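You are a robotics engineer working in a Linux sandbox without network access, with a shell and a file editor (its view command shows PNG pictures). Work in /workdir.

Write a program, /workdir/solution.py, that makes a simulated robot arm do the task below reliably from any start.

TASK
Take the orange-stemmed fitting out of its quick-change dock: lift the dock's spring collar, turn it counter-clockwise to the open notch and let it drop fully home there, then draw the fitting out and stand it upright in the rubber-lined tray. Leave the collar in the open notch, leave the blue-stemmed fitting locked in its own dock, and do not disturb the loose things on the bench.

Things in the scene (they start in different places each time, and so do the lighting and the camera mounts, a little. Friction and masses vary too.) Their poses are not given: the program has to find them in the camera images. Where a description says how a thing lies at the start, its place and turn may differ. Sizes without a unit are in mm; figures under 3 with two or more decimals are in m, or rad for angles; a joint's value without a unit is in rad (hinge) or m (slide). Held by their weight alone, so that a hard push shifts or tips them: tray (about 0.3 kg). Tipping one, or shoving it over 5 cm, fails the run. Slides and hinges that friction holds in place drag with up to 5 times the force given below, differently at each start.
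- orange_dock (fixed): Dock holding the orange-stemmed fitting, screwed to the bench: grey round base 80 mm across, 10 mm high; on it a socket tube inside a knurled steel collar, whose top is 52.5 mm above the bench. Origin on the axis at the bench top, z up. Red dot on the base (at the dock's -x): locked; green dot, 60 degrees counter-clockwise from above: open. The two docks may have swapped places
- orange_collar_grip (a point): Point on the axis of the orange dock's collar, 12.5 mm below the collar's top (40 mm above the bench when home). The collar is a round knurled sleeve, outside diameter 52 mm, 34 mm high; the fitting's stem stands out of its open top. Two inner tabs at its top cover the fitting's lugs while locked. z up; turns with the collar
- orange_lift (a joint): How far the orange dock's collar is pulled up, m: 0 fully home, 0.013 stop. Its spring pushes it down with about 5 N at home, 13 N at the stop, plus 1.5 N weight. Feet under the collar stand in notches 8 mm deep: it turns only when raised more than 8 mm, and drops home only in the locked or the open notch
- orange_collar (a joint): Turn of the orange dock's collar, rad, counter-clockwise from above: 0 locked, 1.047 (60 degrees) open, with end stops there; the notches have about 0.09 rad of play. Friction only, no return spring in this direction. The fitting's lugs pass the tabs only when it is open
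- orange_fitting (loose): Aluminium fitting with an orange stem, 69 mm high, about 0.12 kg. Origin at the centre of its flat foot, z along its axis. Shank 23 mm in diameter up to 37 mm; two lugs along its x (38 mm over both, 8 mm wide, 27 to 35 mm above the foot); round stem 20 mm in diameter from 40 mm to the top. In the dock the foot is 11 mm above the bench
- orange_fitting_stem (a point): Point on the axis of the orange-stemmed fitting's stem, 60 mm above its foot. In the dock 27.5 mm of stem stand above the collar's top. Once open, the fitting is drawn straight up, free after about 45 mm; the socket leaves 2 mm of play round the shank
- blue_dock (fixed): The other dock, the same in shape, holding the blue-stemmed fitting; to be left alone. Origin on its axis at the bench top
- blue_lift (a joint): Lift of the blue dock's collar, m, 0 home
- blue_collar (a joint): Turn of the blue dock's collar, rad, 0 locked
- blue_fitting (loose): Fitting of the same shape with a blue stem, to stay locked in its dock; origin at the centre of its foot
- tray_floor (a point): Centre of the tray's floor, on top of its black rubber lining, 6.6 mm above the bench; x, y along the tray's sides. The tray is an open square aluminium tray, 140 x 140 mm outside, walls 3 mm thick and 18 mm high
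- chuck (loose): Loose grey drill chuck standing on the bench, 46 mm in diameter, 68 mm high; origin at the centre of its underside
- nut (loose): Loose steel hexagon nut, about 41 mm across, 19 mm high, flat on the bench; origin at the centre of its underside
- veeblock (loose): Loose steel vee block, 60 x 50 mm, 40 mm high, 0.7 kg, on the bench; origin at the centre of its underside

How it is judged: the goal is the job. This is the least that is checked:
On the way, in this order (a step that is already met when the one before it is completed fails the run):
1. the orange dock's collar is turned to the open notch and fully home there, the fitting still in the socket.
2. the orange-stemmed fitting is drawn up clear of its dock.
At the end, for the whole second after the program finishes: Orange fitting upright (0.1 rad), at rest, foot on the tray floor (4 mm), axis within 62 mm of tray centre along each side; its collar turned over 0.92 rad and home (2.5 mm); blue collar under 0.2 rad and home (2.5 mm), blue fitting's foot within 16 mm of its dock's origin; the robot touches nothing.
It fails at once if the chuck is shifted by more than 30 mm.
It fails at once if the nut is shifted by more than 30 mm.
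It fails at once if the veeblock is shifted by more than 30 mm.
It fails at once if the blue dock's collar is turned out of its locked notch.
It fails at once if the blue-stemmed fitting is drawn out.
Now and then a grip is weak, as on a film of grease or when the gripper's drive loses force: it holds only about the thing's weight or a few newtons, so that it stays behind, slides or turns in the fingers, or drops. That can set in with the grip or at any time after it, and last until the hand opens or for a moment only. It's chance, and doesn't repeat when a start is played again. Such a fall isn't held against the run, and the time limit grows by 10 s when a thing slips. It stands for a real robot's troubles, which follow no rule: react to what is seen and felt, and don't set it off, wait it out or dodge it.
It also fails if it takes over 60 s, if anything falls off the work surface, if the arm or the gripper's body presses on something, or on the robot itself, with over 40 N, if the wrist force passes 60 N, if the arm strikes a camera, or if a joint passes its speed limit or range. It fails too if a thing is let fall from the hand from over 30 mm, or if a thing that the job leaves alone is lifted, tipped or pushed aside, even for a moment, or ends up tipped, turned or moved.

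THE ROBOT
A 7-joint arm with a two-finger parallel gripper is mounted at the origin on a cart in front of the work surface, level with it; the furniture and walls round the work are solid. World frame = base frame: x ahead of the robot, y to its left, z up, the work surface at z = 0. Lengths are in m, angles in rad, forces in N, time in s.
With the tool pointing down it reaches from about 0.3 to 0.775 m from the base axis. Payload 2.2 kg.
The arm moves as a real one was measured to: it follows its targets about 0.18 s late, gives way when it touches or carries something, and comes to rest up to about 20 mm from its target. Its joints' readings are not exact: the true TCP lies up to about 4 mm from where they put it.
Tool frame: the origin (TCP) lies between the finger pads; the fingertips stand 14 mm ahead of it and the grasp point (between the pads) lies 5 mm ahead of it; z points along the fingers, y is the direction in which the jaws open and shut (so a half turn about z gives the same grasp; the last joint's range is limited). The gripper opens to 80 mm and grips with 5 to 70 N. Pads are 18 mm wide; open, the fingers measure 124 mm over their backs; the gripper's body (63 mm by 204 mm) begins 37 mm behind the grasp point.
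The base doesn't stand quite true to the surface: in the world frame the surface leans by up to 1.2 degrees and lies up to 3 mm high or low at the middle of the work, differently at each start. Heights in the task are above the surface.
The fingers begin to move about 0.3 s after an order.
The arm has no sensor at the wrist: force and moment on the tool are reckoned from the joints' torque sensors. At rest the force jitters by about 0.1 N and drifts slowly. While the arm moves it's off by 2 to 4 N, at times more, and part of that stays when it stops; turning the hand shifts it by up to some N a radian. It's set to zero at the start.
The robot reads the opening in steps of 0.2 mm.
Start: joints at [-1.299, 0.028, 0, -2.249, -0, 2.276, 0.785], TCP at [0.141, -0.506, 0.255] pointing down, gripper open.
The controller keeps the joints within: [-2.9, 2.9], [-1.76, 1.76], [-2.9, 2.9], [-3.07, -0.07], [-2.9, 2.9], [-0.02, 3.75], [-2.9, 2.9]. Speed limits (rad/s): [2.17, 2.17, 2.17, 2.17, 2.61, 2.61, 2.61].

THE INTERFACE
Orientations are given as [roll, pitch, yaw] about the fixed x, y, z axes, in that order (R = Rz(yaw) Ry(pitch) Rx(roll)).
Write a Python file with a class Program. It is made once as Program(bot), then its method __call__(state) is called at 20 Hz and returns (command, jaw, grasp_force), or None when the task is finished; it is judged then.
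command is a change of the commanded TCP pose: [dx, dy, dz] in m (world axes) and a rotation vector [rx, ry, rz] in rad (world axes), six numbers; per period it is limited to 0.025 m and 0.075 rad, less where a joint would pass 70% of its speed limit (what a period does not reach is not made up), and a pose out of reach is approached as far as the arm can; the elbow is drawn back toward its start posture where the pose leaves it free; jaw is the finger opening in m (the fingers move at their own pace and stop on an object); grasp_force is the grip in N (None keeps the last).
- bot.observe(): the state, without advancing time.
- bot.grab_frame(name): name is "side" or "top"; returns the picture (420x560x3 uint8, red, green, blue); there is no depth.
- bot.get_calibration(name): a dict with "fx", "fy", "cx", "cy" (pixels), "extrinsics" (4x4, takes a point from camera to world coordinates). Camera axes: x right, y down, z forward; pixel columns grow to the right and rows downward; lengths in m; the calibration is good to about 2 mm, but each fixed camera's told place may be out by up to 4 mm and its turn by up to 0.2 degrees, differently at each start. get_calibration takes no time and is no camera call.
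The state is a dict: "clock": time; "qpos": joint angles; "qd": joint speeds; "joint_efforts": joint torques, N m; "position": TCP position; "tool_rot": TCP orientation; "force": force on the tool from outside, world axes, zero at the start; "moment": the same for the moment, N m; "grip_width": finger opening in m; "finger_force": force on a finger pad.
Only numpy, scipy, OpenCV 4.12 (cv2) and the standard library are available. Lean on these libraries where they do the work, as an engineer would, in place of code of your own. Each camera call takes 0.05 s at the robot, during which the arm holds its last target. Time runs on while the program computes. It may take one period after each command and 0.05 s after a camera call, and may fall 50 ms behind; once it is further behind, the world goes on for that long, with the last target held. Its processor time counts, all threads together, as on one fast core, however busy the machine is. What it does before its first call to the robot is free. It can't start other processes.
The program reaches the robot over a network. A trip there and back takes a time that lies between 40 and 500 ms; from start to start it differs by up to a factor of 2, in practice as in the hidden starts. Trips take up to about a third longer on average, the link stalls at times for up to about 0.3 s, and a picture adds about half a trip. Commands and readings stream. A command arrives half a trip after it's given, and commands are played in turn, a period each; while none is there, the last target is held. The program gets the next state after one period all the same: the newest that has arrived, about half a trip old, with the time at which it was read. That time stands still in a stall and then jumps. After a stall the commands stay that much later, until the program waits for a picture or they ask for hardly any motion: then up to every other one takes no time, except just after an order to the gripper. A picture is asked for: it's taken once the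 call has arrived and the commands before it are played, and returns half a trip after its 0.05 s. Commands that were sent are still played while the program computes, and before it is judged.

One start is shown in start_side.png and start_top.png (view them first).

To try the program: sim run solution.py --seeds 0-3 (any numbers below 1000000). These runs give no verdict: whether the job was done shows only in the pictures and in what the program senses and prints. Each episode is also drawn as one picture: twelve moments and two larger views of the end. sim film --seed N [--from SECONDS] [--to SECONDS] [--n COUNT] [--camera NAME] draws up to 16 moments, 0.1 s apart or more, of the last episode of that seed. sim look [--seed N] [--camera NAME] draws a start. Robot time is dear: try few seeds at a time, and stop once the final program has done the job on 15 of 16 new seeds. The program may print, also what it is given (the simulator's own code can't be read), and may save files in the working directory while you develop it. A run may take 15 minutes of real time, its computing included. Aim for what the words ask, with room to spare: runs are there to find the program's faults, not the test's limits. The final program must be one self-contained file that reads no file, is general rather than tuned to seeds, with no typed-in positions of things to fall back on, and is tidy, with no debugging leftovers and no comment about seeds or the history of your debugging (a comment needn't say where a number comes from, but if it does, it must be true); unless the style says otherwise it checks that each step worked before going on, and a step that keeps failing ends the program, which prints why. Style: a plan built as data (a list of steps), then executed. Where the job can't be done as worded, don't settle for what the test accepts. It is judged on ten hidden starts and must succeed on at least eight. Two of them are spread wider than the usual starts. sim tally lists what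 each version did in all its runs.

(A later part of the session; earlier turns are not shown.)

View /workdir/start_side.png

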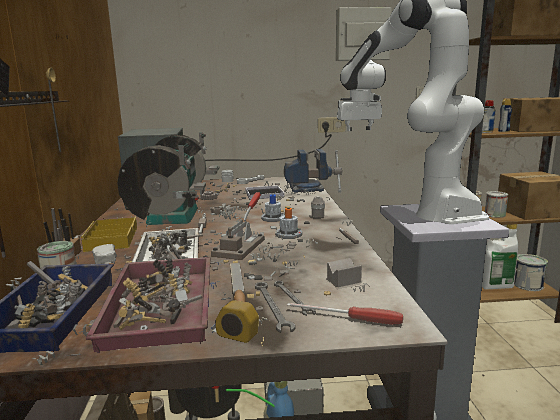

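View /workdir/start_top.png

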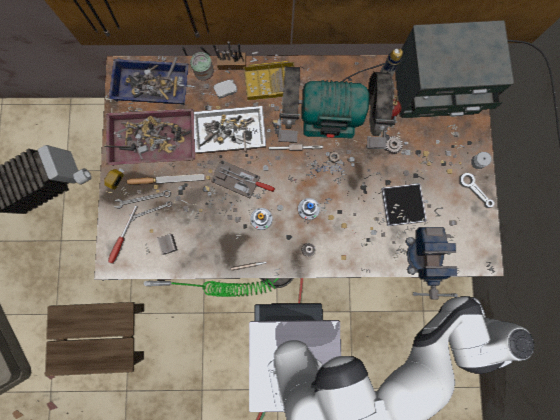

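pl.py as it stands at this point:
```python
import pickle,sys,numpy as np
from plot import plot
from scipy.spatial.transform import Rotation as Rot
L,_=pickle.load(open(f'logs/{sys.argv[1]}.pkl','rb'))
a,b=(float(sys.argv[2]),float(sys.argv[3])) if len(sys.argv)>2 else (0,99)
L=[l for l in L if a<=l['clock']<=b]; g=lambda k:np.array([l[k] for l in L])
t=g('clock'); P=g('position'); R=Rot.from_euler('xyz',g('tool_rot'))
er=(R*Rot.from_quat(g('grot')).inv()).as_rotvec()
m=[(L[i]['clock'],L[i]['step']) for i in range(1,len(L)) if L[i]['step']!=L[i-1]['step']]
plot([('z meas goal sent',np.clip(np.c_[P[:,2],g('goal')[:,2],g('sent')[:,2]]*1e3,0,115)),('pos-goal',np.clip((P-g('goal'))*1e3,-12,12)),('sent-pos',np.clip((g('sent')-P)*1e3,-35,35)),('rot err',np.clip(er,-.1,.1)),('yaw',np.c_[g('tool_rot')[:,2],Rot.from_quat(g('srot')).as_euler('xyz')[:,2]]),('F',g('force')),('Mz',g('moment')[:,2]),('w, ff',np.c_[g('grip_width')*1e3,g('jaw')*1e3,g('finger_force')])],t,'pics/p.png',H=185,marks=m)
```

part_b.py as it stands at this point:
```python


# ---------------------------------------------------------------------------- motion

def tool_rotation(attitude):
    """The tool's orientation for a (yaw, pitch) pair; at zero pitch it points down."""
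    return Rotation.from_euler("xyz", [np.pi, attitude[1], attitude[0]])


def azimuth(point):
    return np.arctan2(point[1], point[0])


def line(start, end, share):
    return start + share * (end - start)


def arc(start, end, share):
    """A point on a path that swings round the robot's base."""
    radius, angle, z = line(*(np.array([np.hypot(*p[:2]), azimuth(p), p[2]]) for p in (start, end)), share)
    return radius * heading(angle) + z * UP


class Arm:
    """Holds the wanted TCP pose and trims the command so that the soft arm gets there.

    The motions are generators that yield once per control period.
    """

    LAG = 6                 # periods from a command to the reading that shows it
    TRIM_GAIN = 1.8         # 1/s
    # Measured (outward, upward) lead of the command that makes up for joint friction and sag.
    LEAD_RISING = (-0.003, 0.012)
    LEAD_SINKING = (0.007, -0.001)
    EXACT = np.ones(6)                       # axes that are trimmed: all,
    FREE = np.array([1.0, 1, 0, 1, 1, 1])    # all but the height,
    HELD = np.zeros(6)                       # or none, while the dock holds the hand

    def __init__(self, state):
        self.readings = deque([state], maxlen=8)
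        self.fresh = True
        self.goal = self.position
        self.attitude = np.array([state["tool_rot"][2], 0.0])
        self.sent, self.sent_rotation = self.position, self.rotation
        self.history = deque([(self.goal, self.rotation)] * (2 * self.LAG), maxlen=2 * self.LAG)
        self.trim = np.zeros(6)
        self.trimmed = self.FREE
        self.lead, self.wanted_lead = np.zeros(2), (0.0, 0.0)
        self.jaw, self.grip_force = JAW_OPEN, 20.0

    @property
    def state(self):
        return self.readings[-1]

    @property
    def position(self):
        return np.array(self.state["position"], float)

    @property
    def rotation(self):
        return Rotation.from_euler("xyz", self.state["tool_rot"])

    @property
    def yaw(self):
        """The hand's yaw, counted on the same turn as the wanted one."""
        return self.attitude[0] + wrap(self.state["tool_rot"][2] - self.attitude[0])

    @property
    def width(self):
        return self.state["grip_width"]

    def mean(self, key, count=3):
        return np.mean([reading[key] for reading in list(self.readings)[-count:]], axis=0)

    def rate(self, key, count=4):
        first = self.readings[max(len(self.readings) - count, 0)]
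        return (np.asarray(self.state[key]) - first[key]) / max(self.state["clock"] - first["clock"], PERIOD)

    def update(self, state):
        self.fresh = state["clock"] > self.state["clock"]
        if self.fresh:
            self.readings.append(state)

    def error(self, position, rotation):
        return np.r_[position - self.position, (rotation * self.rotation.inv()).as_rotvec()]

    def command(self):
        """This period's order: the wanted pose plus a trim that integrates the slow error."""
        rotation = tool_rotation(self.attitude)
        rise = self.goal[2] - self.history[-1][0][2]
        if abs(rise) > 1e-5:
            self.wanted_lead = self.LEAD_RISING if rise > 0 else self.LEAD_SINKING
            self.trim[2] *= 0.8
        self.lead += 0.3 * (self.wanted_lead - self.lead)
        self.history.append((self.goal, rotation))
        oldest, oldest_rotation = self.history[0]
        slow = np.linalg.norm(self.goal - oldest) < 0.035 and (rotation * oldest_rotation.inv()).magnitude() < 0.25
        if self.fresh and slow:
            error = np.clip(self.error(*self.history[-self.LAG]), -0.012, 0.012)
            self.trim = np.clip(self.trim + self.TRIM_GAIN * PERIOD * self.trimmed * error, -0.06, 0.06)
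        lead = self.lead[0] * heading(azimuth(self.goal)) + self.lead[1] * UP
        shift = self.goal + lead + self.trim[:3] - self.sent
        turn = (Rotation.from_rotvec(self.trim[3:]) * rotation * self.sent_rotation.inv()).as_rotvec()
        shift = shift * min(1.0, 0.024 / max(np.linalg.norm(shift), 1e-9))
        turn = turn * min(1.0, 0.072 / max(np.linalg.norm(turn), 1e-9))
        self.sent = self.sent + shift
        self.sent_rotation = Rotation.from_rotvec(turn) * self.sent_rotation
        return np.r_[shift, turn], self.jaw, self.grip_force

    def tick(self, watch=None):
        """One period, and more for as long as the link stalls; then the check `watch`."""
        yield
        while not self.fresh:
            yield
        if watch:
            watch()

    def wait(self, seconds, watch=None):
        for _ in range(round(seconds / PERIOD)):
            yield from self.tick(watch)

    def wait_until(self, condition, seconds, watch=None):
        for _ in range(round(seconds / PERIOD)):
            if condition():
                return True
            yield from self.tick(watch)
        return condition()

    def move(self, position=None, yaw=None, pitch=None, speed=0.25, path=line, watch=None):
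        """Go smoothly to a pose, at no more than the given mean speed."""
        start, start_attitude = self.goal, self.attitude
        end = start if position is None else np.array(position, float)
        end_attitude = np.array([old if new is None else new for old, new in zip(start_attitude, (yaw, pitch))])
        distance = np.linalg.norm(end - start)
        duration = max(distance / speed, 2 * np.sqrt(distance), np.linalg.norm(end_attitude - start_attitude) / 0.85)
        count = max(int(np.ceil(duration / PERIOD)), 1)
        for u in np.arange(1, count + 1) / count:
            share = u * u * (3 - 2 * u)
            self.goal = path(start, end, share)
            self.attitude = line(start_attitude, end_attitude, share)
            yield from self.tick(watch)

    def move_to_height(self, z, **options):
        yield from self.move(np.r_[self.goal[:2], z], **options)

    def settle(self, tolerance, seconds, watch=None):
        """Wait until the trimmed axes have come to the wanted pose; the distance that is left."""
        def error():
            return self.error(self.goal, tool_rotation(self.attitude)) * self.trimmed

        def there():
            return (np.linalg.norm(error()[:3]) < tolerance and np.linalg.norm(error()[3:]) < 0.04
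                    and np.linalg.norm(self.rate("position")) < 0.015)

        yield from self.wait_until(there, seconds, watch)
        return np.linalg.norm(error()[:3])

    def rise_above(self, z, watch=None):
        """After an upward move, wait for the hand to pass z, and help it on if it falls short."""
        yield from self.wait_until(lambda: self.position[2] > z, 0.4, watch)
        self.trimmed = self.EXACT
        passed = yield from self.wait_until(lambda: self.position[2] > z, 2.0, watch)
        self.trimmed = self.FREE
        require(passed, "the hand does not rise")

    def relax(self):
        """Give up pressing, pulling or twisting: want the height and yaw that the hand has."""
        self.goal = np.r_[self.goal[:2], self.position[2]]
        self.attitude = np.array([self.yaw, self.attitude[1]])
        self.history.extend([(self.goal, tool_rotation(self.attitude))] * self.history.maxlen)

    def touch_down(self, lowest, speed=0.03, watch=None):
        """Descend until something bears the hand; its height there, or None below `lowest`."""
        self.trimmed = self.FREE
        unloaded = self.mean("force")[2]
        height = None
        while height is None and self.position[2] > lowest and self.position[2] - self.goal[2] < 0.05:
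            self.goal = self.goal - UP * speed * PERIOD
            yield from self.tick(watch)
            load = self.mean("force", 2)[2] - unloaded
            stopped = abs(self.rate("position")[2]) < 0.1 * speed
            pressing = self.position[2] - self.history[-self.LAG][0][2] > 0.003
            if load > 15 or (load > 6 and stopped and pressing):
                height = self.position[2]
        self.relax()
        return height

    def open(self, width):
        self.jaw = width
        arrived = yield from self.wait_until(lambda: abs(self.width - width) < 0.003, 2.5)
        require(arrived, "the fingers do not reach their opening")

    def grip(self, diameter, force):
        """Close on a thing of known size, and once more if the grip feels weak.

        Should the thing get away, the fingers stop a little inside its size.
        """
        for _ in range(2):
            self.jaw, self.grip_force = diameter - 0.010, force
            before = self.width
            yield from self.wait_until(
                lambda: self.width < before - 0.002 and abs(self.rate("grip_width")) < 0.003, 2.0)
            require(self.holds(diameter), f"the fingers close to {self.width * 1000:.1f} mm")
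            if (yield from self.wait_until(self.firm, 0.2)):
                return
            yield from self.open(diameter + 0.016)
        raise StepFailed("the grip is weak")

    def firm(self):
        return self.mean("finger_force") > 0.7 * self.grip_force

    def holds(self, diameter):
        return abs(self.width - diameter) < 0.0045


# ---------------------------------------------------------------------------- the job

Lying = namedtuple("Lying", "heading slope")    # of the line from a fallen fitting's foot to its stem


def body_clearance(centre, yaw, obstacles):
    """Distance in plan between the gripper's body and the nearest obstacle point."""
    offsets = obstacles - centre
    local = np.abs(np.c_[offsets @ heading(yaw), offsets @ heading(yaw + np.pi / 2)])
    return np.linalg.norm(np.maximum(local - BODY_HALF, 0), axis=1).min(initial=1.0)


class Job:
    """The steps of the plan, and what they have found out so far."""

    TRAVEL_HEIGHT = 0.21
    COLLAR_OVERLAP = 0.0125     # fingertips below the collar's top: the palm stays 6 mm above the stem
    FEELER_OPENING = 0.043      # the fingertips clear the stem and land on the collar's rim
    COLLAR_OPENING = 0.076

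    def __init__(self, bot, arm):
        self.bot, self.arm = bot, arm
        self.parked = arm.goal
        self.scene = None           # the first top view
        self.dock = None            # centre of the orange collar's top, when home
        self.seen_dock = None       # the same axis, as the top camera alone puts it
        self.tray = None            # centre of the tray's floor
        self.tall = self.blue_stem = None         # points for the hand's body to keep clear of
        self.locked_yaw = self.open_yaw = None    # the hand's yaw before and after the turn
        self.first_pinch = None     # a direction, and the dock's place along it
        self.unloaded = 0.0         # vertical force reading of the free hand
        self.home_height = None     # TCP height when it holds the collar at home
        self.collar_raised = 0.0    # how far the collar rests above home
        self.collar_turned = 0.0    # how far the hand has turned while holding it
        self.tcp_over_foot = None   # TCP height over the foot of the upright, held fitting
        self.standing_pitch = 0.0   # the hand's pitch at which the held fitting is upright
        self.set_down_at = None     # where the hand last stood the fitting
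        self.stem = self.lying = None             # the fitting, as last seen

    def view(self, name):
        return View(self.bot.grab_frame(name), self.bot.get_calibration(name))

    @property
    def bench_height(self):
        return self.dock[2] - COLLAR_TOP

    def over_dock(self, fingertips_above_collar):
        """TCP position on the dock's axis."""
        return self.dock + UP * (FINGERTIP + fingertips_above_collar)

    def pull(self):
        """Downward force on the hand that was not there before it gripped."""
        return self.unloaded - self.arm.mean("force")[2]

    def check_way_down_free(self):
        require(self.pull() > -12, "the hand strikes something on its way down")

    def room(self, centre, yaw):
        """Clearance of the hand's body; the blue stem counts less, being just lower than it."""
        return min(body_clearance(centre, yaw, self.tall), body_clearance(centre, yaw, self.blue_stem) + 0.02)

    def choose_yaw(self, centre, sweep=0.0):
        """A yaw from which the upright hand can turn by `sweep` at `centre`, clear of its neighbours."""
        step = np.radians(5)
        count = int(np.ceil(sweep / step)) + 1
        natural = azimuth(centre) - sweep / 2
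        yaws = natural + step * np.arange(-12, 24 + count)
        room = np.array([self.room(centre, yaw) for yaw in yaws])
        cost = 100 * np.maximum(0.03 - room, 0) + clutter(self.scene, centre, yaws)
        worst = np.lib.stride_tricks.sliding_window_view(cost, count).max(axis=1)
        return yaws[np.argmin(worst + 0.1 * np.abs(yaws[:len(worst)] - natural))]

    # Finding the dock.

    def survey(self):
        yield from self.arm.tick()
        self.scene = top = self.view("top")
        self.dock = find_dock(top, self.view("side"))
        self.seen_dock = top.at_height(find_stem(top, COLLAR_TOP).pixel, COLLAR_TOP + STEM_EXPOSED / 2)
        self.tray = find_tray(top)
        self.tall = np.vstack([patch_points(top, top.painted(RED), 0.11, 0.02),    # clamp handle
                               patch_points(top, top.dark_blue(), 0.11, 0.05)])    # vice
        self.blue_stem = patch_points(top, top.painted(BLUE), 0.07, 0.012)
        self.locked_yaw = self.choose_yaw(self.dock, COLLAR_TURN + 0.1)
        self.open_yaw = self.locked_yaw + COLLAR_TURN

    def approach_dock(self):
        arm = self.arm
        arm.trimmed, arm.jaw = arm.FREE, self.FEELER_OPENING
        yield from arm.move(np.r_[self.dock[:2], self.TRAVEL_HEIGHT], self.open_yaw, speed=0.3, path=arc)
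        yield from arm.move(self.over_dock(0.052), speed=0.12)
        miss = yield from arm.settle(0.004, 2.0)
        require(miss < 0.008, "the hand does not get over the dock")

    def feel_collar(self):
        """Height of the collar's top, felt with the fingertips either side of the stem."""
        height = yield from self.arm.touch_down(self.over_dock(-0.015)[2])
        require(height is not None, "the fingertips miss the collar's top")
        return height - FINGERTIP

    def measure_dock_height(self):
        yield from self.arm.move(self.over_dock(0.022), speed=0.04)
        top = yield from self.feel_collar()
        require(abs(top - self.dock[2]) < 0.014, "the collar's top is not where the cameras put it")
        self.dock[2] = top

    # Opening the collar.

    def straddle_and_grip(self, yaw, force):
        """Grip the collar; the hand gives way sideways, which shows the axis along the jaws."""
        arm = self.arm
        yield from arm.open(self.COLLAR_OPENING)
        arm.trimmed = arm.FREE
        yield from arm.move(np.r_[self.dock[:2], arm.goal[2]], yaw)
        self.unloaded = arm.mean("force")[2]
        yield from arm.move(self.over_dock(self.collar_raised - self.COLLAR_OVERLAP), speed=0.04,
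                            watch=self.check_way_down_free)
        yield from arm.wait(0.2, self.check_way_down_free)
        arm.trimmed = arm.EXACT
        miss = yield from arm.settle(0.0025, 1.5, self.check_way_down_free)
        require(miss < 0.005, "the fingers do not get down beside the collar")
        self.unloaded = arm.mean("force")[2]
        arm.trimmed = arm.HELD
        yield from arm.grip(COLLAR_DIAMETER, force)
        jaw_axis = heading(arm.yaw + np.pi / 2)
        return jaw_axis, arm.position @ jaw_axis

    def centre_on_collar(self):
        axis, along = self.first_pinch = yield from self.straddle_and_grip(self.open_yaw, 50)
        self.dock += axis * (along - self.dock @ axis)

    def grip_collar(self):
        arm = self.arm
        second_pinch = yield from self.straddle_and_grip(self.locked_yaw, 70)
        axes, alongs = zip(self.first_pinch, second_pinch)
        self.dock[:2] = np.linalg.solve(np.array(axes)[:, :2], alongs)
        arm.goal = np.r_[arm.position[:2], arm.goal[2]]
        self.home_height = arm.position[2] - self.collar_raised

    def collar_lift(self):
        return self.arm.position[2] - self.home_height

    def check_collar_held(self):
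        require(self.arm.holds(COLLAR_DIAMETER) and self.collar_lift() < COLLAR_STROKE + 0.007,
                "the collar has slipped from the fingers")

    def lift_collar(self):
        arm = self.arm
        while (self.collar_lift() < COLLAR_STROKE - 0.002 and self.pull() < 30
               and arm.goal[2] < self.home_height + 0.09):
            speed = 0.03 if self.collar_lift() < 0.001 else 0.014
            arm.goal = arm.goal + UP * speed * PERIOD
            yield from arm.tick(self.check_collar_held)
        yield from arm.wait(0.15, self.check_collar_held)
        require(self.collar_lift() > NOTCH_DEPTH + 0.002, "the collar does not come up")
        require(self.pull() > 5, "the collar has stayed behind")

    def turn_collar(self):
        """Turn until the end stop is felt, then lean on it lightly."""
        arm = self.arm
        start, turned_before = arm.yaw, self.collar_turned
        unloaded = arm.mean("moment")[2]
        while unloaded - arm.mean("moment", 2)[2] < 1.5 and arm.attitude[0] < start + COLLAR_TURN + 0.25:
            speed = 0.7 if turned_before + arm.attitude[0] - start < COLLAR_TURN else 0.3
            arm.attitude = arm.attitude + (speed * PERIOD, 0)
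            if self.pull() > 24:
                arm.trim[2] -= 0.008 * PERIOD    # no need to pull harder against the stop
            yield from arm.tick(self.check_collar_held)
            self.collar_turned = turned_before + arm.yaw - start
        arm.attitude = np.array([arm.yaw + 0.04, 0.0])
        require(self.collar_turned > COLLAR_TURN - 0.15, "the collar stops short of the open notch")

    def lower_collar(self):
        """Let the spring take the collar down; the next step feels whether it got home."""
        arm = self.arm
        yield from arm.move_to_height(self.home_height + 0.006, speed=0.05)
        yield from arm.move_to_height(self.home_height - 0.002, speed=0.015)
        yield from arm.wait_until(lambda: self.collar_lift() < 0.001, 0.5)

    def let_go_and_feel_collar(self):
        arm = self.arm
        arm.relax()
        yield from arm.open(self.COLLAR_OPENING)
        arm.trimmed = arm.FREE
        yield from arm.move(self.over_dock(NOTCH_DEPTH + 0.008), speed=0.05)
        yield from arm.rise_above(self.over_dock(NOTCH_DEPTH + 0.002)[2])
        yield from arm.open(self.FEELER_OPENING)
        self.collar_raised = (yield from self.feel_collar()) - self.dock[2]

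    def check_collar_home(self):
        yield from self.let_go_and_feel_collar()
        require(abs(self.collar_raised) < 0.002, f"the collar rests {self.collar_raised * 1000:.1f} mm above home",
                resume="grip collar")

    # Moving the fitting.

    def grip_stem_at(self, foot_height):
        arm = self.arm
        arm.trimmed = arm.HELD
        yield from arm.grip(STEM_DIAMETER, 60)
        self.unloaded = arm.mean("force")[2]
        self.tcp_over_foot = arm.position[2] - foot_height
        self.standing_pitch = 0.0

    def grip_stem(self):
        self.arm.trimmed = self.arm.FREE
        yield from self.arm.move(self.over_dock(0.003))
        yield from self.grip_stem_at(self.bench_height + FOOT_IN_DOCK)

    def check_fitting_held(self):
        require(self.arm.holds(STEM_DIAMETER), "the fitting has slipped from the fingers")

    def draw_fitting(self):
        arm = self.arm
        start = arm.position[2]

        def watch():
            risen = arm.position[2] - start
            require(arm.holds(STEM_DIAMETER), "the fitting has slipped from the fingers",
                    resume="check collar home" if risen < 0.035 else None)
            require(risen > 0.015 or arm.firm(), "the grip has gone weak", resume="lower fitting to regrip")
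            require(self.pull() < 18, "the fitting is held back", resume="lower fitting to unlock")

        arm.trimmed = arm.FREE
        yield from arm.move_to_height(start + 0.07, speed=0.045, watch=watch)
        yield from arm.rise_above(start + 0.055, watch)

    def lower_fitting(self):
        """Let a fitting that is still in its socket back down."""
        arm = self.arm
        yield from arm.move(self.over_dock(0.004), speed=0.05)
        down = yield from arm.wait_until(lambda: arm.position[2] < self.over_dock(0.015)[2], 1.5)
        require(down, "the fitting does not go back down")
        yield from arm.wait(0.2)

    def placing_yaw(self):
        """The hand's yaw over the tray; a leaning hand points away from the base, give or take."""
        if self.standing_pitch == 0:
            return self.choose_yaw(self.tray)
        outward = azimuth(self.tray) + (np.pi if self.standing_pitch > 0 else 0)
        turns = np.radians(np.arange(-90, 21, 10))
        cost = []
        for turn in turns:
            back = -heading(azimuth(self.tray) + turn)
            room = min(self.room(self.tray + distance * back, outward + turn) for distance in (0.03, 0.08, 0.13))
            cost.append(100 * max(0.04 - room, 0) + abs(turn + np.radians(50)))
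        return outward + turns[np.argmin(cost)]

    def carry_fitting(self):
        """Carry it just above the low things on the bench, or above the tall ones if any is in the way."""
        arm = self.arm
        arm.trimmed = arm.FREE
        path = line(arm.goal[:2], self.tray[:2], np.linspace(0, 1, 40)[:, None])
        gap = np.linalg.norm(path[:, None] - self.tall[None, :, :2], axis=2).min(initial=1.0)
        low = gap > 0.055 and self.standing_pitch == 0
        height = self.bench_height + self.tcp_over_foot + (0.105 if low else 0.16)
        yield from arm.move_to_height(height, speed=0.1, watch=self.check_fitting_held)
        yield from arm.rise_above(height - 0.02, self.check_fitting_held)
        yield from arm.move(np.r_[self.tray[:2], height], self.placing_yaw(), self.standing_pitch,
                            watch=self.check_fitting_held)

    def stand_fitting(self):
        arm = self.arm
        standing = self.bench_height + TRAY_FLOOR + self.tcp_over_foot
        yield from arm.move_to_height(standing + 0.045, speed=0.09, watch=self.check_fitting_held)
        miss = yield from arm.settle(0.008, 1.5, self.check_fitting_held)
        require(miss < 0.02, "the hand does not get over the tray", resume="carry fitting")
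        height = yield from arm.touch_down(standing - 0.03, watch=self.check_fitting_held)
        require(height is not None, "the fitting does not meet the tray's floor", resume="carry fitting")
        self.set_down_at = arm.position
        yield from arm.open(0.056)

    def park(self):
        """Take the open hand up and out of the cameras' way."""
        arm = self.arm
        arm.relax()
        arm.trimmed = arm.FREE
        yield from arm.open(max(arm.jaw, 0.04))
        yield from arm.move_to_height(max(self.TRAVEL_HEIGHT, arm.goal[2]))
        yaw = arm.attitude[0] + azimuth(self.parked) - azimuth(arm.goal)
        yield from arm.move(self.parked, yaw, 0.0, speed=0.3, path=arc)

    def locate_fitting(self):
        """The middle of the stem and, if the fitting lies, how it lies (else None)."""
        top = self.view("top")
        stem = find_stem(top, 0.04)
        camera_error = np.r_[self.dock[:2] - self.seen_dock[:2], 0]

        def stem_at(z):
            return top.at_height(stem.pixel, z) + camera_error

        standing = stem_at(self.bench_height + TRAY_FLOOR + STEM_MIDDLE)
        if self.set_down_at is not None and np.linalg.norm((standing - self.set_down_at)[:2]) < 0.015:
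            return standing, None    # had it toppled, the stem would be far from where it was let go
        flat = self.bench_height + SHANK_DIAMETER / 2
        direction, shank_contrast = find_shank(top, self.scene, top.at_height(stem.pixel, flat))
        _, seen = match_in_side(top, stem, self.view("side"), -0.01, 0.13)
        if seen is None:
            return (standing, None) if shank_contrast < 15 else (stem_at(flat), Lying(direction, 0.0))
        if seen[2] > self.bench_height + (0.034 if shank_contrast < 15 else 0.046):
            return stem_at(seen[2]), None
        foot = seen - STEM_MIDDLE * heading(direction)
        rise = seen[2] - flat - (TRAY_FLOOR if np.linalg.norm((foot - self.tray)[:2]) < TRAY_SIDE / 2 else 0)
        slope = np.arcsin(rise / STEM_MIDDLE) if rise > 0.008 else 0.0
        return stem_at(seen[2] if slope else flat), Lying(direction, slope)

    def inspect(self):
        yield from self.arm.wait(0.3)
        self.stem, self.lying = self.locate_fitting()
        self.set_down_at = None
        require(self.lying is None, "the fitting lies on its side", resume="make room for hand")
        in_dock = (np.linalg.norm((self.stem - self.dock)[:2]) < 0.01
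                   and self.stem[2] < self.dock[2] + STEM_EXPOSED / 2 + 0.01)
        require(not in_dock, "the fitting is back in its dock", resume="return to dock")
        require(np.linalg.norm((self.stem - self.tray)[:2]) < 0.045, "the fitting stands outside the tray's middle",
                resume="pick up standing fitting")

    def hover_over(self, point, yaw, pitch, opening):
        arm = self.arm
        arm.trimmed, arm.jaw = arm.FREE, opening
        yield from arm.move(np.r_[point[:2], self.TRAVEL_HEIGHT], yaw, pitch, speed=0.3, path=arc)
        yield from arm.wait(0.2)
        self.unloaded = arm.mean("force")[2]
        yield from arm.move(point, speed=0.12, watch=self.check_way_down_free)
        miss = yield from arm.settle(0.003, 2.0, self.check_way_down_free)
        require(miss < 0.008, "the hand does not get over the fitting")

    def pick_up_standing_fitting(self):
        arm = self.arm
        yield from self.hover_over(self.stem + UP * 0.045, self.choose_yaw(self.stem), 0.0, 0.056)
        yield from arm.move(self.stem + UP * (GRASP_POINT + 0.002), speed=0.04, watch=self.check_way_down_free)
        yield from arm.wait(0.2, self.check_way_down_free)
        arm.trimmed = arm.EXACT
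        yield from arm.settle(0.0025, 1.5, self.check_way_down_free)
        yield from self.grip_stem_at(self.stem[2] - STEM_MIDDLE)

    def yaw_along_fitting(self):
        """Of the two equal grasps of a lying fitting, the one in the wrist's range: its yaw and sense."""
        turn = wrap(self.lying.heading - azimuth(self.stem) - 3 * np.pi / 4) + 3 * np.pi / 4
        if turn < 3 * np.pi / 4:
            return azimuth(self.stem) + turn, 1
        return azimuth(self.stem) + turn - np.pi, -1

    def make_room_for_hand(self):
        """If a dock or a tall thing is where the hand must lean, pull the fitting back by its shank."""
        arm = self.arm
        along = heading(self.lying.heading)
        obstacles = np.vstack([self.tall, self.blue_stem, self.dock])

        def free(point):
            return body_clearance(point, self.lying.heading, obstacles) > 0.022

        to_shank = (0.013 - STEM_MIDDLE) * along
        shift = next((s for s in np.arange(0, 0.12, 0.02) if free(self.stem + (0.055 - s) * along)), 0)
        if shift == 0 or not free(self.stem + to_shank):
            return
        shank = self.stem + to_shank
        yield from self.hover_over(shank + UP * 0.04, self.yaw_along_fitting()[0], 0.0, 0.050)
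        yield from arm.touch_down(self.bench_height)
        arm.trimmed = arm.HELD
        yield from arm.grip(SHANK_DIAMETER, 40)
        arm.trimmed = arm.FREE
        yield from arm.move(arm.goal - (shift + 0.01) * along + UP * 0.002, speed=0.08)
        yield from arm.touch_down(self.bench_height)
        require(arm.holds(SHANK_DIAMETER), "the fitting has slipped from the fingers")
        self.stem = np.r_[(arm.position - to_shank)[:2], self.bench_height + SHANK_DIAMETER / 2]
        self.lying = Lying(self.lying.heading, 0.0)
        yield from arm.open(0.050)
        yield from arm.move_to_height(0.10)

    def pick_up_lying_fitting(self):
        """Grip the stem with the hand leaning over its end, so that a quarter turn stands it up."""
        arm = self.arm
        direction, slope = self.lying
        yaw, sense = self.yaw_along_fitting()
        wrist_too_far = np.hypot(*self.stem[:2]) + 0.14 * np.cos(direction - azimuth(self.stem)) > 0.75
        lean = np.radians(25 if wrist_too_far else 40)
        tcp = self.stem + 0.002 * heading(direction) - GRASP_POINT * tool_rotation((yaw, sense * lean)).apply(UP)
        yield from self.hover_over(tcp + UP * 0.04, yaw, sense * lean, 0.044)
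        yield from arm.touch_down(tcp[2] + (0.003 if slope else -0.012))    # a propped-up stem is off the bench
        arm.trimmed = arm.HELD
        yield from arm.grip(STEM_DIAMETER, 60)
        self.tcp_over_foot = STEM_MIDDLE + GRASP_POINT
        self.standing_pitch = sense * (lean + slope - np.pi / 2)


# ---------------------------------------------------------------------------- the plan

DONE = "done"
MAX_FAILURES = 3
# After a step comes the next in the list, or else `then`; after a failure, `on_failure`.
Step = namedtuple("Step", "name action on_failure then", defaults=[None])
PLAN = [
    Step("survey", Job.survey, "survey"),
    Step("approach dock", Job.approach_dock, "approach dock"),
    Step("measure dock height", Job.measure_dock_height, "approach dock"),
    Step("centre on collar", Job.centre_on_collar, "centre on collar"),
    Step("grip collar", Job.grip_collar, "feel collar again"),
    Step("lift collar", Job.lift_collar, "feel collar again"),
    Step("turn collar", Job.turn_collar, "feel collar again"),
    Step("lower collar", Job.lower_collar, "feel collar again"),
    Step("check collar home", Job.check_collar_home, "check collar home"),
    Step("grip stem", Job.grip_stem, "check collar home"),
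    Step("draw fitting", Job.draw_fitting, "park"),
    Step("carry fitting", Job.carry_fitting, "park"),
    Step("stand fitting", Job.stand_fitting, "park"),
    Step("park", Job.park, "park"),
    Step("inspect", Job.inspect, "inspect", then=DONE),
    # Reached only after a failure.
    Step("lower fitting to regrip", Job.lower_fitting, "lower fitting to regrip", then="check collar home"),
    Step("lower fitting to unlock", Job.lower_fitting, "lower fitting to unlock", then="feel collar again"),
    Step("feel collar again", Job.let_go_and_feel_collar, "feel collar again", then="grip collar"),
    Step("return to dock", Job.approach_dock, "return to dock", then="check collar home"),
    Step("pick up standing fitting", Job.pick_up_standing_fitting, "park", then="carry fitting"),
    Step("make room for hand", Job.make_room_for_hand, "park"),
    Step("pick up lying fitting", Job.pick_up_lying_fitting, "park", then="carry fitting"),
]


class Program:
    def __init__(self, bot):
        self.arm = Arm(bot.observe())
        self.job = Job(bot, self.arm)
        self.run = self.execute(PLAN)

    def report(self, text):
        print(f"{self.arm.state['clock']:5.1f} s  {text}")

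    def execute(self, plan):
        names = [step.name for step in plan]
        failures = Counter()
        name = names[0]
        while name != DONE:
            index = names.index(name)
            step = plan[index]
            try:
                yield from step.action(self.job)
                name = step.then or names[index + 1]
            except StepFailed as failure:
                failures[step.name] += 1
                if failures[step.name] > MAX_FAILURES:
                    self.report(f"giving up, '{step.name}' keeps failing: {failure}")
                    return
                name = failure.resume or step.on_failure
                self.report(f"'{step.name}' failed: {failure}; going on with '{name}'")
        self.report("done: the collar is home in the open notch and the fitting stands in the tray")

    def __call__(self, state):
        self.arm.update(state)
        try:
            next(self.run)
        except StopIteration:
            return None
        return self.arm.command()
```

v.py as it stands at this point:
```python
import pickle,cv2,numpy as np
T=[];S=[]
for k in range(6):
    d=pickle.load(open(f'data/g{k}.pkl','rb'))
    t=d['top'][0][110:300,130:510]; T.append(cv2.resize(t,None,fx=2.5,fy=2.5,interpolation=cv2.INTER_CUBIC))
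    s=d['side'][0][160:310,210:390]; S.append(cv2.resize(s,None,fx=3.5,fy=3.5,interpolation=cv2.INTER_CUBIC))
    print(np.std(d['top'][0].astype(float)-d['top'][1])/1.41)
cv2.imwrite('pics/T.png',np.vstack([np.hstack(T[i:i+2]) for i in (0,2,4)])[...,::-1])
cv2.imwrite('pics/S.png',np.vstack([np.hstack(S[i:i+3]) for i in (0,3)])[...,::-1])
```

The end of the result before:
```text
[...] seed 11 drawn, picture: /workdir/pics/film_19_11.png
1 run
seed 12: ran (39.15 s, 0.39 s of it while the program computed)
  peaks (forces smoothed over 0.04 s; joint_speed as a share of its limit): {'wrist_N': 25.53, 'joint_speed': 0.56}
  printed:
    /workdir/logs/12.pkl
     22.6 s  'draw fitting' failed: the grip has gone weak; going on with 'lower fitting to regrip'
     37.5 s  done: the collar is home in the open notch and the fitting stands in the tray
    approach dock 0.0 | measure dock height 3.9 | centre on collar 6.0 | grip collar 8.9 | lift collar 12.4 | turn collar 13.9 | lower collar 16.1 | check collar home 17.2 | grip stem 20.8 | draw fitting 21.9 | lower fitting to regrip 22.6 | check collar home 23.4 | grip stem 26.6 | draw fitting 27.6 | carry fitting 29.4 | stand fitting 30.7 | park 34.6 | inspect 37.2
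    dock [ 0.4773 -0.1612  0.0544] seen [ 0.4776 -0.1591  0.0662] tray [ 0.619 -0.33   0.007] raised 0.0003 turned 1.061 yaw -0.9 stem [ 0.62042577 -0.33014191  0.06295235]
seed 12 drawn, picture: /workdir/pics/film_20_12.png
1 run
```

```bash
cd /workdir; python3 pl.py 11 5 30; python3 - <<'E'
import pickle,numpy as np
lim=np.array([2.17]*4+[2.61]*3)
for k in (9,10,11,12):
    L,_=pickle.load(open(f'/workdir/logs/{k}.pkl','rb')); d={}
    for l in L:
        v=np.abs(l['qd'])/lim
        if v.max()>max(.45,d.get(l['step'],(0,))[0]): d[l['step']]=(round(float(v.max()),2),int(v.argmax()),round(l['clock'],1))
    Q=np.array([l['qpos'] for l in L]); print(k,d,Q.min(0).round(2),Q.max(0).round(2))
E
```

View /workdir/pics/p.png

```text
9 {'pick up lying fitting': (0.46, 6, 34.6), 'carry fitting': (0.56, 4, 44.6)} [-1.3   0.02 -0.5  -2.29 -1.24  1.7  -1.65] [ 0.37  0.97  0.5  -1.48  0.5   2.73  1.84]
10 {'carry fitting': (0.71, 6, 51.2), 'stand fitting': (0.61, 2, 52.5), 'park': (0.47, 0, 58.6)} [-1.3  -0.06 -1.24 -2.56 -1.28  1.43  0.28] [ 0.75  1.04  0.5  -1.36  0.18  3.1   2.88]
11 {'pick up lying fitting': (0.7, 4, 43.6), 'carry fitting': (0.64, 4, 54.8), 'stand fitting': (0.47, 4, 55.4), 'park': (0.5, 4, 61.6)} [-1.3  -0.02 -0.53 -2.5  -1.46  2.27 -1.9 ] [ 0.74  0.72  0.59 -1.9   1.45  2.94  0.79]
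12 {'carry fitting': (0.56, 3, 30.6), 'stand fitting': (0.56, 3, 30.7)} [-1.3   0.03 -0.27 -2.39 -0.1   2.14 -0.06] [-0.17  0.8   0.38 -1.56  0.15  2.77  1.29]
```

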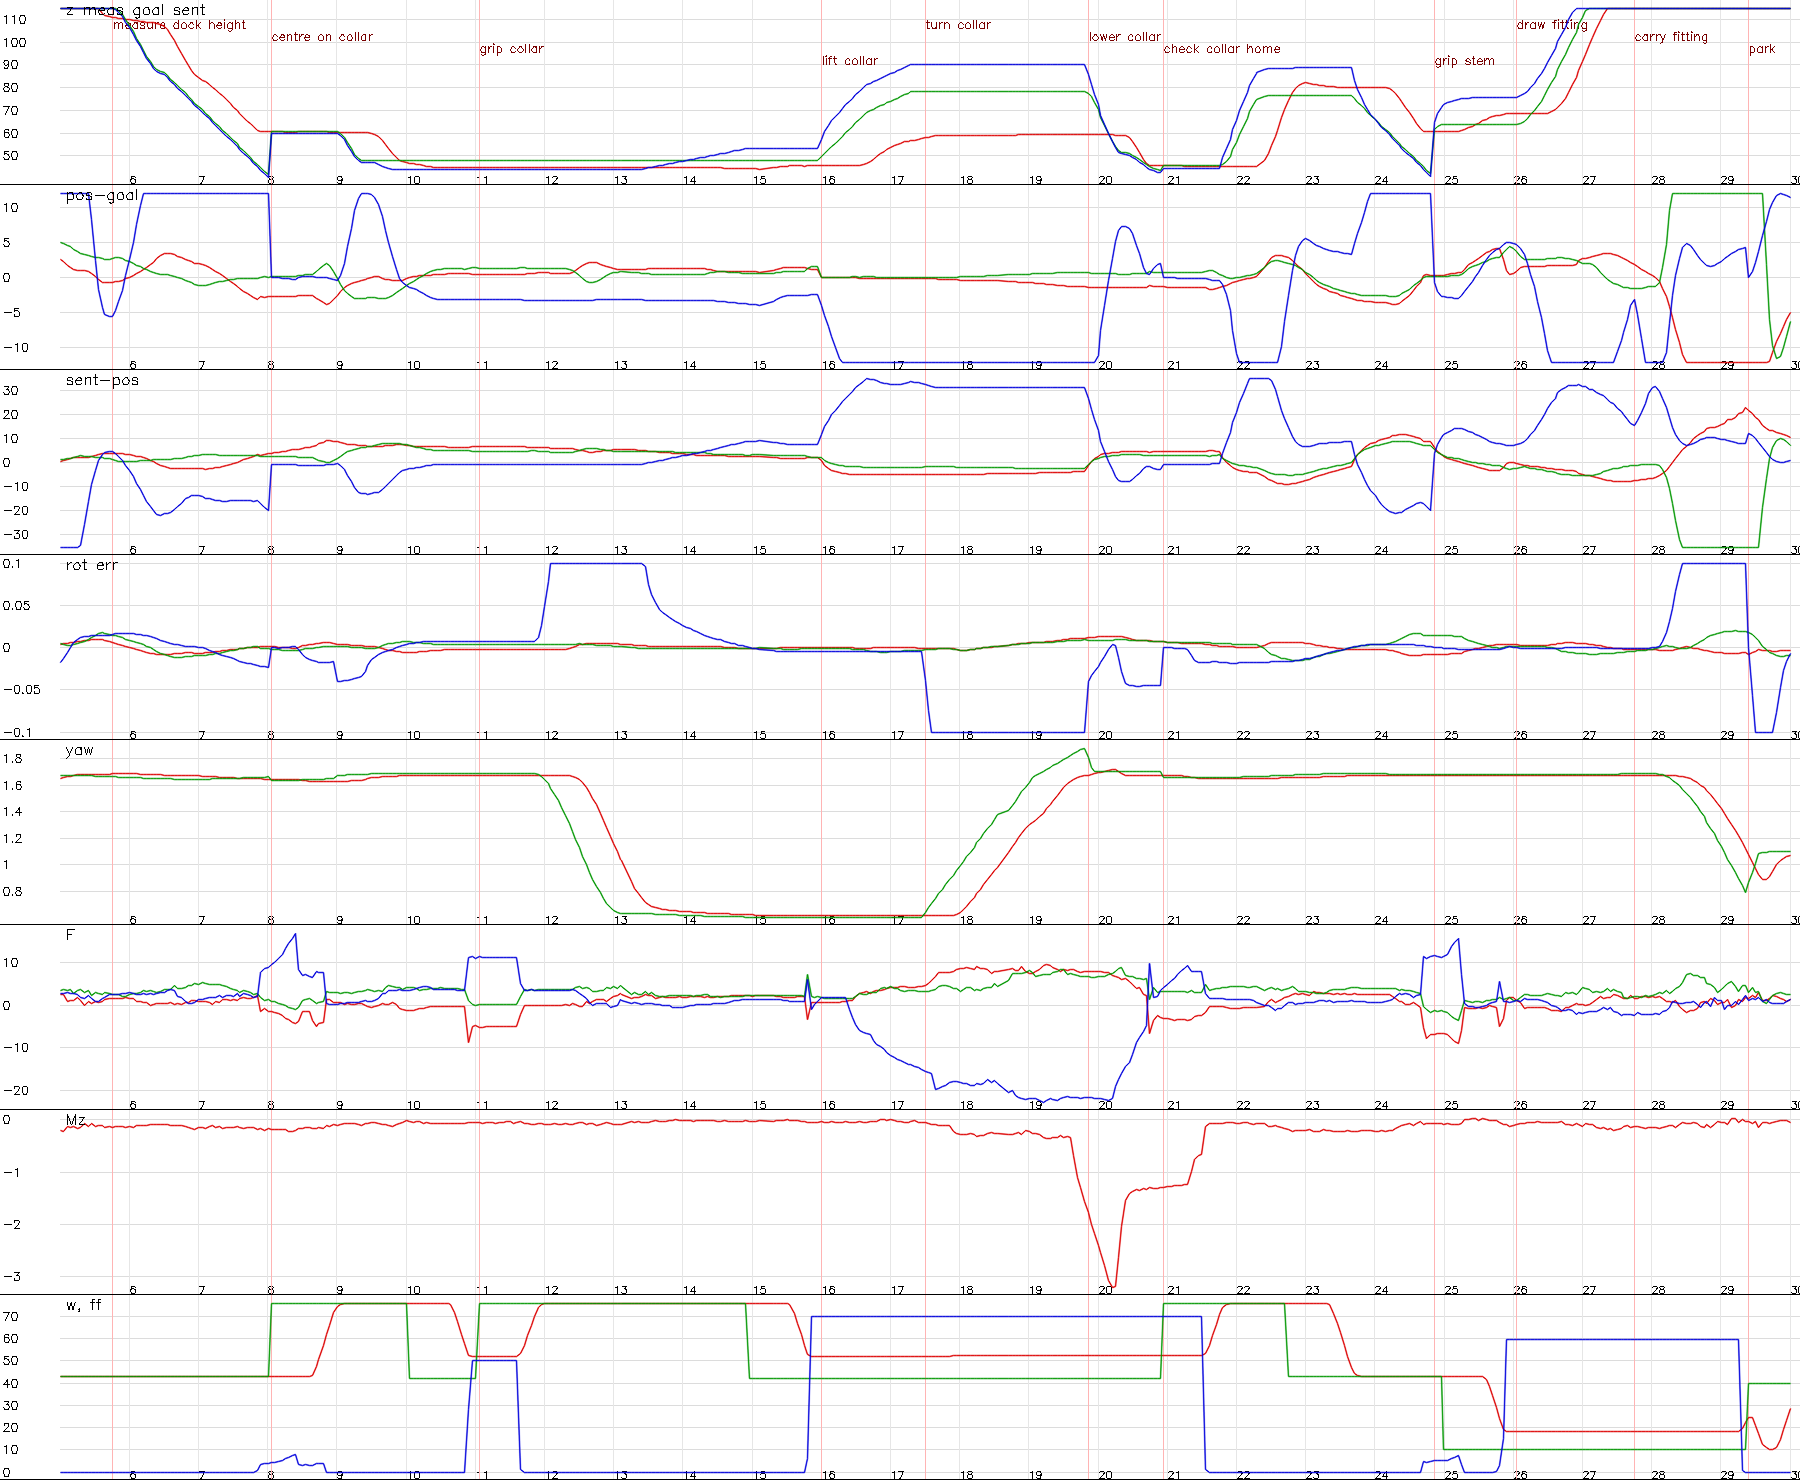

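```bash
cd /workdir; python3 - <<'E'
import pickle,numpy as np
np.set_printoptions(precision=2,suppress=True,linewidth=200)
for k,a,b in ((10,46,60),(9,41,50)):
    L,_=pickle.load(open(f'/workdir/logs/{k}.pkl','rb'))
    for l in L[::12]:
        if a<l['clock']<b: print(k,round(l['clock'],1),l['step'],l['qpos'],l['tool_rot'],l['position'],(l['sent']-l['position'])*1e3)
E
```

```text
10 46.5 pick up lying fitting [-0.51  1.    0.15 -1.37  0.13  1.71  1.12] [-3.14  0.7  -0.79] [ 0.56 -0.19  0.01] [ 6.89 -1.03 -1.16]
10 47.1 carry fitting [-0.51  1.    0.14 -1.36  0.13  1.71  1.12] [ 3.14  0.69 -0.79] [ 0.56 -0.19  0.01] [2.27 4.45 6.68]
10 47.7 carry fitting [-0.51  1.    0.14 -1.37  0.13  1.71  1.11] [-3.14  0.69 -0.79] [ 0.56 -0.19  0.01] [-3.54  6.95 34.8 ]
10 48.3 carry fitting [-0.51  0.93  0.14 -1.4   0.14  1.69  1.11] [-3.13  0.68 -0.78] [ 0.56 -0.19  0.04] [-5.83  4.79 84.21]
10 48.9 carry fitting [-0.51  0.78  0.14 -1.43  0.16  1.57  1.11] [-3.12  0.68 -0.75] [ 0.56 -0.19  0.13] [-6.89  3.98 77.59]
10 49.5 carry fitting [-0.51  0.66  0.14 -1.43  0.17  1.45  1.12] [-3.11  0.68 -0.74] [ 0.56 -0.18  0.2 ] [-1.78  1.45 28.65]
10 50.1 carry fitting [-0.51  0.64  0.14 -1.43  0.17  1.44  1.14] [-3.12  0.67 -0.76] [ 0.56 -0.19  0.22] [ -2.03 -25.95  11.4 ]
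10 50.7 carry fitting [-0.49  0.41  0.09 -1.77  0.12  1.99  1.27] [-3.12  0.23 -0.95] [ 0.57 -0.23  0.22] [-20.25 -30.89   9.79]
10 51.3 carry fitting [-0.3   0.24 -0.13 -2.14 -0.59  2.61  2.05] [ 3.12 -0.44 -1.19] [ 0.55 -0.27  0.22] [ -7.72 -22.5    9.69]
10 51.9 stand fitting [-0.13  0.24 -0.29 -2.17 -1.23  2.55  2.76] [ 3.13 -0.8  -1.34] [ 0.54 -0.29  0.22] [ 12.43 -17.44 -37.77]
10 52.5 stand fitting [ 0.08  0.41 -0.54 -2.14 -1.25  2.66  2.87] [ 3.13 -0.81 -1.36] [ 0.54 -0.3   0.17] [ 13.94  -4.29 -53.85]
10 53.1 stand fitting [ 0.39  0.72 -0.88 -2.11 -1.02  2.91  2.87] [ 3.12 -0.82 -1.35] [ 0.55 -0.3   0.11] [10.74 -5.1   0.35]
10 53.7 stand fitting [ 0.43  0.77 -0.93 -2.11 -0.97  2.94  2.88] [ 3.14 -0.84 -1.36] [ 0.55 -0.3   0.11] [ 3.34  1.07 -4.48]
10 54.3 stand fitting [ 0.5   0.85 -0.99 -2.12 -0.89  3.    2.88] [-3.13 -0.86 -1.38] [ 0.55 -0.29  0.1 ] [ -5.2   -1.64 -13.96]
10 54.9 stand fitting [ 0.55  0.95 -1.02 -2.13 -0.8   3.05  2.88] [-3.12 -0.87 -1.39] [ 0.55 -0.29  0.08] [ -0.45  -4.42 -12.43]
10 55.5 stand fitting [ 0.55  1.01 -1.02 -2.13 -0.74  3.09  2.86] [-3.13 -0.88 -1.39] [ 0.54 -0.29  0.06] [  7.16  -3.93 -13.06]
10 56.1 stand fitting [ 0.56  1.04 -1.02 -2.13 -0.67  3.1   2.81] [-3.14 -0.88 -1.38] [ 0.54 -0.3   0.06] [ 9.44 -0.73 -0.81]
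10 56.5 stand fitting [ 0.56  1.04 -1.02 -2.13 -0.64  3.1   2.77] [-3.14 -0.88 -1.38] [ 0.55 -0.3   0.06] [ 7.61 -0.23 -1.01]
10 57.3 park [ 0.57  1.03 -1.03 -2.12 -0.6   3.08  2.73] [ 3.14 -0.89 -1.37] [ 0.55 -0.29  0.07] [ -7.33   3.87 127.4 ]
10 57.9 park [ 0.75  0.7  -1.23 -2.2  -0.62  2.88  2.52] [-3.13 -0.91 -1.39] [ 0.55 -0.29  0.22] [-66.99 -58.61  10.04]
10 58.5 park [ 0.53  0.48 -1.19 -2.25 -0.56  2.76  2.32] [ 3.1  -0.73 -1.58] [ 0.46 -0.39  0.23] [-192.5   -91.9    24.15]
10 59.1 park [-0.03  0.07 -1.1  -2.28 -0.17  2.42  1.83] [ 3.13 -0.21 -2.04] [ 0.21 -0.5   0.26] [-74.42  -0.16   9.71]
9 41.3 carry fitting [-0.75  0.97  0.26 -1.48  0.35  1.96 -1.65] [ 3.14 -0.7   1.68] [ 0.57 -0.24  0.01] [-3.77  0.33 30.26]
9 41.9 carry fitting [-0.75  0.86  0.26 -1.52  0.35  1.92 -1.65] [ 3.12 -0.67  1.71] [ 0.58 -0.24  0.06] [-7.46  3.44 58.61]
9 42.5 carry fitting [-0.76  0.71  0.27 -1.54  0.36  1.8  -1.61] [ 3.12 -0.66  1.73] [ 0.58 -0.24  0.15] [-5.84  5.23 51.66]
9 43.1 carry fitting [-0.77  0.61  0.27 -1.54  0.37  1.7  -1.58] [ 3.12 -0.66  1.73] [ 0.57 -0.24  0.21] [-1.24  2.98 18.21]
9 43.7 carry fitting [-0.74  0.58  0.26 -1.55  0.31  1.77 -1.54] [ 3.12 -0.55  1.72] [ 0.58 -0.25  0.22] [  7.5  -10.08   9.97]
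9 44.3 carry fitting [-0.5   0.45  0.1  -1.75 -0.18  2.25 -1.28] [-3.14  0.11  1.76] [ 0.61 -0.28  0.22] [  3.95 -15.48   8.94]
9 44.9 carry fitting [-0.17  0.44 -0.24 -1.88 -0.98  2.52 -0.63] [-3.12  0.75  1.82] [ 0.62 -0.3   0.23] [ 4.86 -7.32  4.94]
9 45.5 stand fitting [-0.09  0.51 -0.33 -1.86 -1.15  2.55 -0.44] [-3.12  0.86  1.82] [ 0.62 -0.31  0.2 ] [ 13.59  -5.89 -35.09]
9 46.1 stand fitting [-0.07  0.67 -0.37 -1.81 -1.21  2.62 -0.3 ] [-3.12  0.86  1.82] [ 0.63 -0.32  0.13] [ 10.73  -4.27 -18.06]
9 46.7 stand fitting [-0.04  0.74 -0.41 -1.78 -1.22  2.65 -0.25] [-3.13  0.87  1.81] [ 0.63 -0.32  0.11] [ 6.72 -1.31 -0.75]
9 47.3 stand fitting [-0.01  0.77 -0.43 -1.78 -1.23  2.67 -0.2 ] [3.14 0.87 1.8 ] [ 0.63 -0.31  0.09] [ 6.33 -2.47 -5.18]
9 47.9 stand fitting [-0.    0.81 -0.45 -1.77 -1.24  2.69 -0.17] [-3.14  0.87  1.8 ] [ 0.63 -0.31  0.08] [10.08 -3.59 -6.2 ]
9 48.5 stand fitting [ 0.01  0.84 -0.47 -1.75 -1.24  2.7  -0.15] [3.14 0.88 1.81] [ 0.63 -0.31  0.06] [  8.14  -2.24 -11.6 ]
9 49.1 stand fitting [ 0.02  0.86 -0.49 -1.73 -1.24  2.71 -0.14] [3.13 0.89 1.8 ] [ 0.63 -0.32  0.06] [ 1.95  1.56 -1.02]
9 49.7 park [ 0.02  0.86 -0.49 -1.73 -1.23  2.72 -0.14] [3.13 0.88 1.8 ] [ 0.63 -0.32  0.06] [-5.75  3.72  4.55]
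```

```bash
cd /workdir; python3 - <<'E'
s=open('part_b.py').read()
def rep(a,b,n=1):
    global s
    assert s.count(a)==n,(a,s.count(a)); s=s.replace(a,b)
rep('''        yield from arm.move(self.over_dock(self.collar_raised - self.COLLAR_OVERLAP), speed=0.04,
                            watch=self.check_way_down_free)
        yield from arm.wait(0.2, self.check_way_down_free)
        arm.trimmed = arm.EXACT
        miss = yield from arm.settle(0.0025, 1.5, self.check_way_down_free)
        require(miss < 0.005, "the fingers do not get down beside the collar")
''','''        yield from self.sink_to(self.over_dock(self.collar_raised - self.COLLAR_OVERLAP))
''')
rep('''        yield from arm.move(np.r_[self.dock[:2], arm.goal[2]], yaw)
        self.unloaded = arm.mean("force")[2]
''','''        yield from arm.move(np.r_[self.dock[:2], arm.goal[2]], yaw)
''')
rep('''        arm = self.arm
        yield from self.hover_over(self.stem + UP * 0.045, self.choose_yaw(self.stem), 0.0, 0.056)
        yield from arm.move(self.stem + UP * (GRASP_POINT + 0.002), speed=0.04, watch=self.check_way_down_free)
        yield from arm.wait(0.2, self.check_way_down_free)
        arm.trimmed = arm.EXACT
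        yield from arm.settle(0.0025, 1.5, self.check_way_down_free)
''','''        yield from self.hover_over(self.stem + UP * 0.045, self.choose_yaw(self.stem), 0.0, 0.056)
        yield from self.sink_to(self.stem + UP * (GRASP_POINT + 0.002))
''')
rep('''    def room(self''','''    def sink_to(self, point):
        """Bring the open fingers down round a thing, to an exact height."""
        arm, watch = self.arm, self.check_way_down_free
        self.unloaded = arm.mean("force")[2]
        yield from arm.move(point, speed=0.04, watch=watch)
        yield from arm.wait_until(lambda: arm.position[2] < point[2] + 0.001, 0.7, watch)
        arm.trimmed = arm.EXACT
        miss = yield from arm.settle(0.003, 1.5, watch)
        require(miss < 0.006, "the fingers do not get to their place")

    def room(self''')
a=s.index("        outward = azimuth(self.tray)"); b=s.index("    def carry_fitting")
s=s[:a]+'''        # Each sense of lean has its own span of turns that keeps the last joint in range.
        if self.standing_pitch > 0:
            outward, turns = azimuth(self.tray) + np.pi, np.radians(np.arange(-90, -19, 10))
        else:
            outward, turns = azimuth(self.tray), np.radians(np.arange(-30, 51, 10))

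        def cost(turn):
            back = -heading(azimuth(self.tray) + turn)
            room = min(self.room(self.tray + distance * back, outward + turn) for distance in (0.03, 0.08, 0.13))
            return 100 * max(0.04 - room, 0) + abs(turn + np.radians(50))

        return outward + min(turns, key=cost)

'''+s[b:]
rep('''        duration = max(distance / speed, 2 * np.sqrt(distance), np.linalg.norm(end_attitude - start_attitude) / 0.85)
''','''        turning_time = np.linalg.norm((end_attitude - start_attitude) / self.TURN_SPEEDS)
        duration = max(distance / speed, 2 * np.sqrt(distance), turning_time)
''')
rep('''    # Measured (outward''','''    TURN_SPEEDS = (0.85, 0.6)    # mean, in yaw and in pitch
    # Measured (outward''')
rep("    LAG = 6                 #","    LAG = 6                      #")
rep("    TRIM_GAIN = 1.8         #","    TRIM_GAIN = 1.8              #")
open('part_b.py','w').write(s)
E
cat part_a.py part_b.py > solution.py; cat > ty.py <<'E'
import pickle,glob,types
exec(open('solution.py').read())
D=[pickle.load(open(f'data/g{k}.pkl','rb')) for k in range(6)]
V=[View(d['top'][0],d['top_cal']) for d in D]+[View(cv2.imread(f.strip())[...,::-1].copy(),D[0]['top_cal']) for f in open('looks.txt')]
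V+=[View(*pickle.load(open(f'logs/{k}.pkl','rb'))[1][0][1:]) for k in (6,7)]
for k,t in enumerate(V):
    j=Job(None,types.SimpleNamespace(goal=0)); j.scene=t
    j.tall=np.vstack([patch_points(t,t.painted(RED),.11,.02),patch_points(t,t.dark_blue(),.11,.05)]); b=patch_points(t,t.painted(BLUE),.07,.012)
    b=b[within_reach(b)]; o=t.at_height(find_stem(t,.066).pixels,.07); r=[]
    for me,ot in ((o,b),(b,o)):
        j.blue_stem=ot; c=me.mean(0); y=j.choose_yaw(c,1.147); ys=np.linspace(y,y+1.1,12)
        r+=[min(body_clearance(c,a,j.tall) for a in ys),min(body_clearance(c,a,ot) for a in ys)]
    tr=find_tray(t); j.blue_stem=b; r.append(j.room(tr,j.choose_yaw(tr)))
    print(k,(np.array(r)*1e3).round())
E
python3 ty.py; awk 'length>120' solution.py; python3 -m pyflakes solution.py 2>&1 | head
```

```text
0 [ 78. 208.  56. 206.  34.]
1 [121. 225.  31. 226.  62.]
2 [ 36. 189.  38. 182.  38.]
3 [ 48.  25.  46.  25. 116.]
4 [107. 272. 113. 286.  35.]
5 [ 60. 336. 157. 321.  49.]
6 [ 21. 172. 113. 170. 114.]
7 [141. 304.  74. 296.  95.]
8 [114. 410. 131. 410. 137.]
9 [31. 48. 51. 46. 78.]
10 [114. 232.  42. 230.  74.]
11 [ 62. 170.  64. 172.  82.]
12 [ 97. 241.  40. 243. 132.]
13 [83. 30. 57. 27. 49.]
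14 [129. 324. 126. 323.  48.]
15 [101. 348. 155. 347. 128.]
16 [134. 184.  38. 145.  37.]
17 [70. 30.  6. 53. 76.]
18 [ 67. 196.  39. 195.  81.]
19 [ 87. 226.  38. 240. 103.]
20 [ 52. 192.  37. 157. 113.]
21 [ 32.  27. 104.  24.  72.]
22 [30. 11. 24.  1. 78.]
23 [ 43. 261. 100. 261.  35.]
24 [ 55. 218.  66. 213.  89.]
25 [ 33. 141.  63. 131.  49.]
26 [ 31. 289. 142. 289. 109.]
27 [128. 144.   0. 143.  97.]
```

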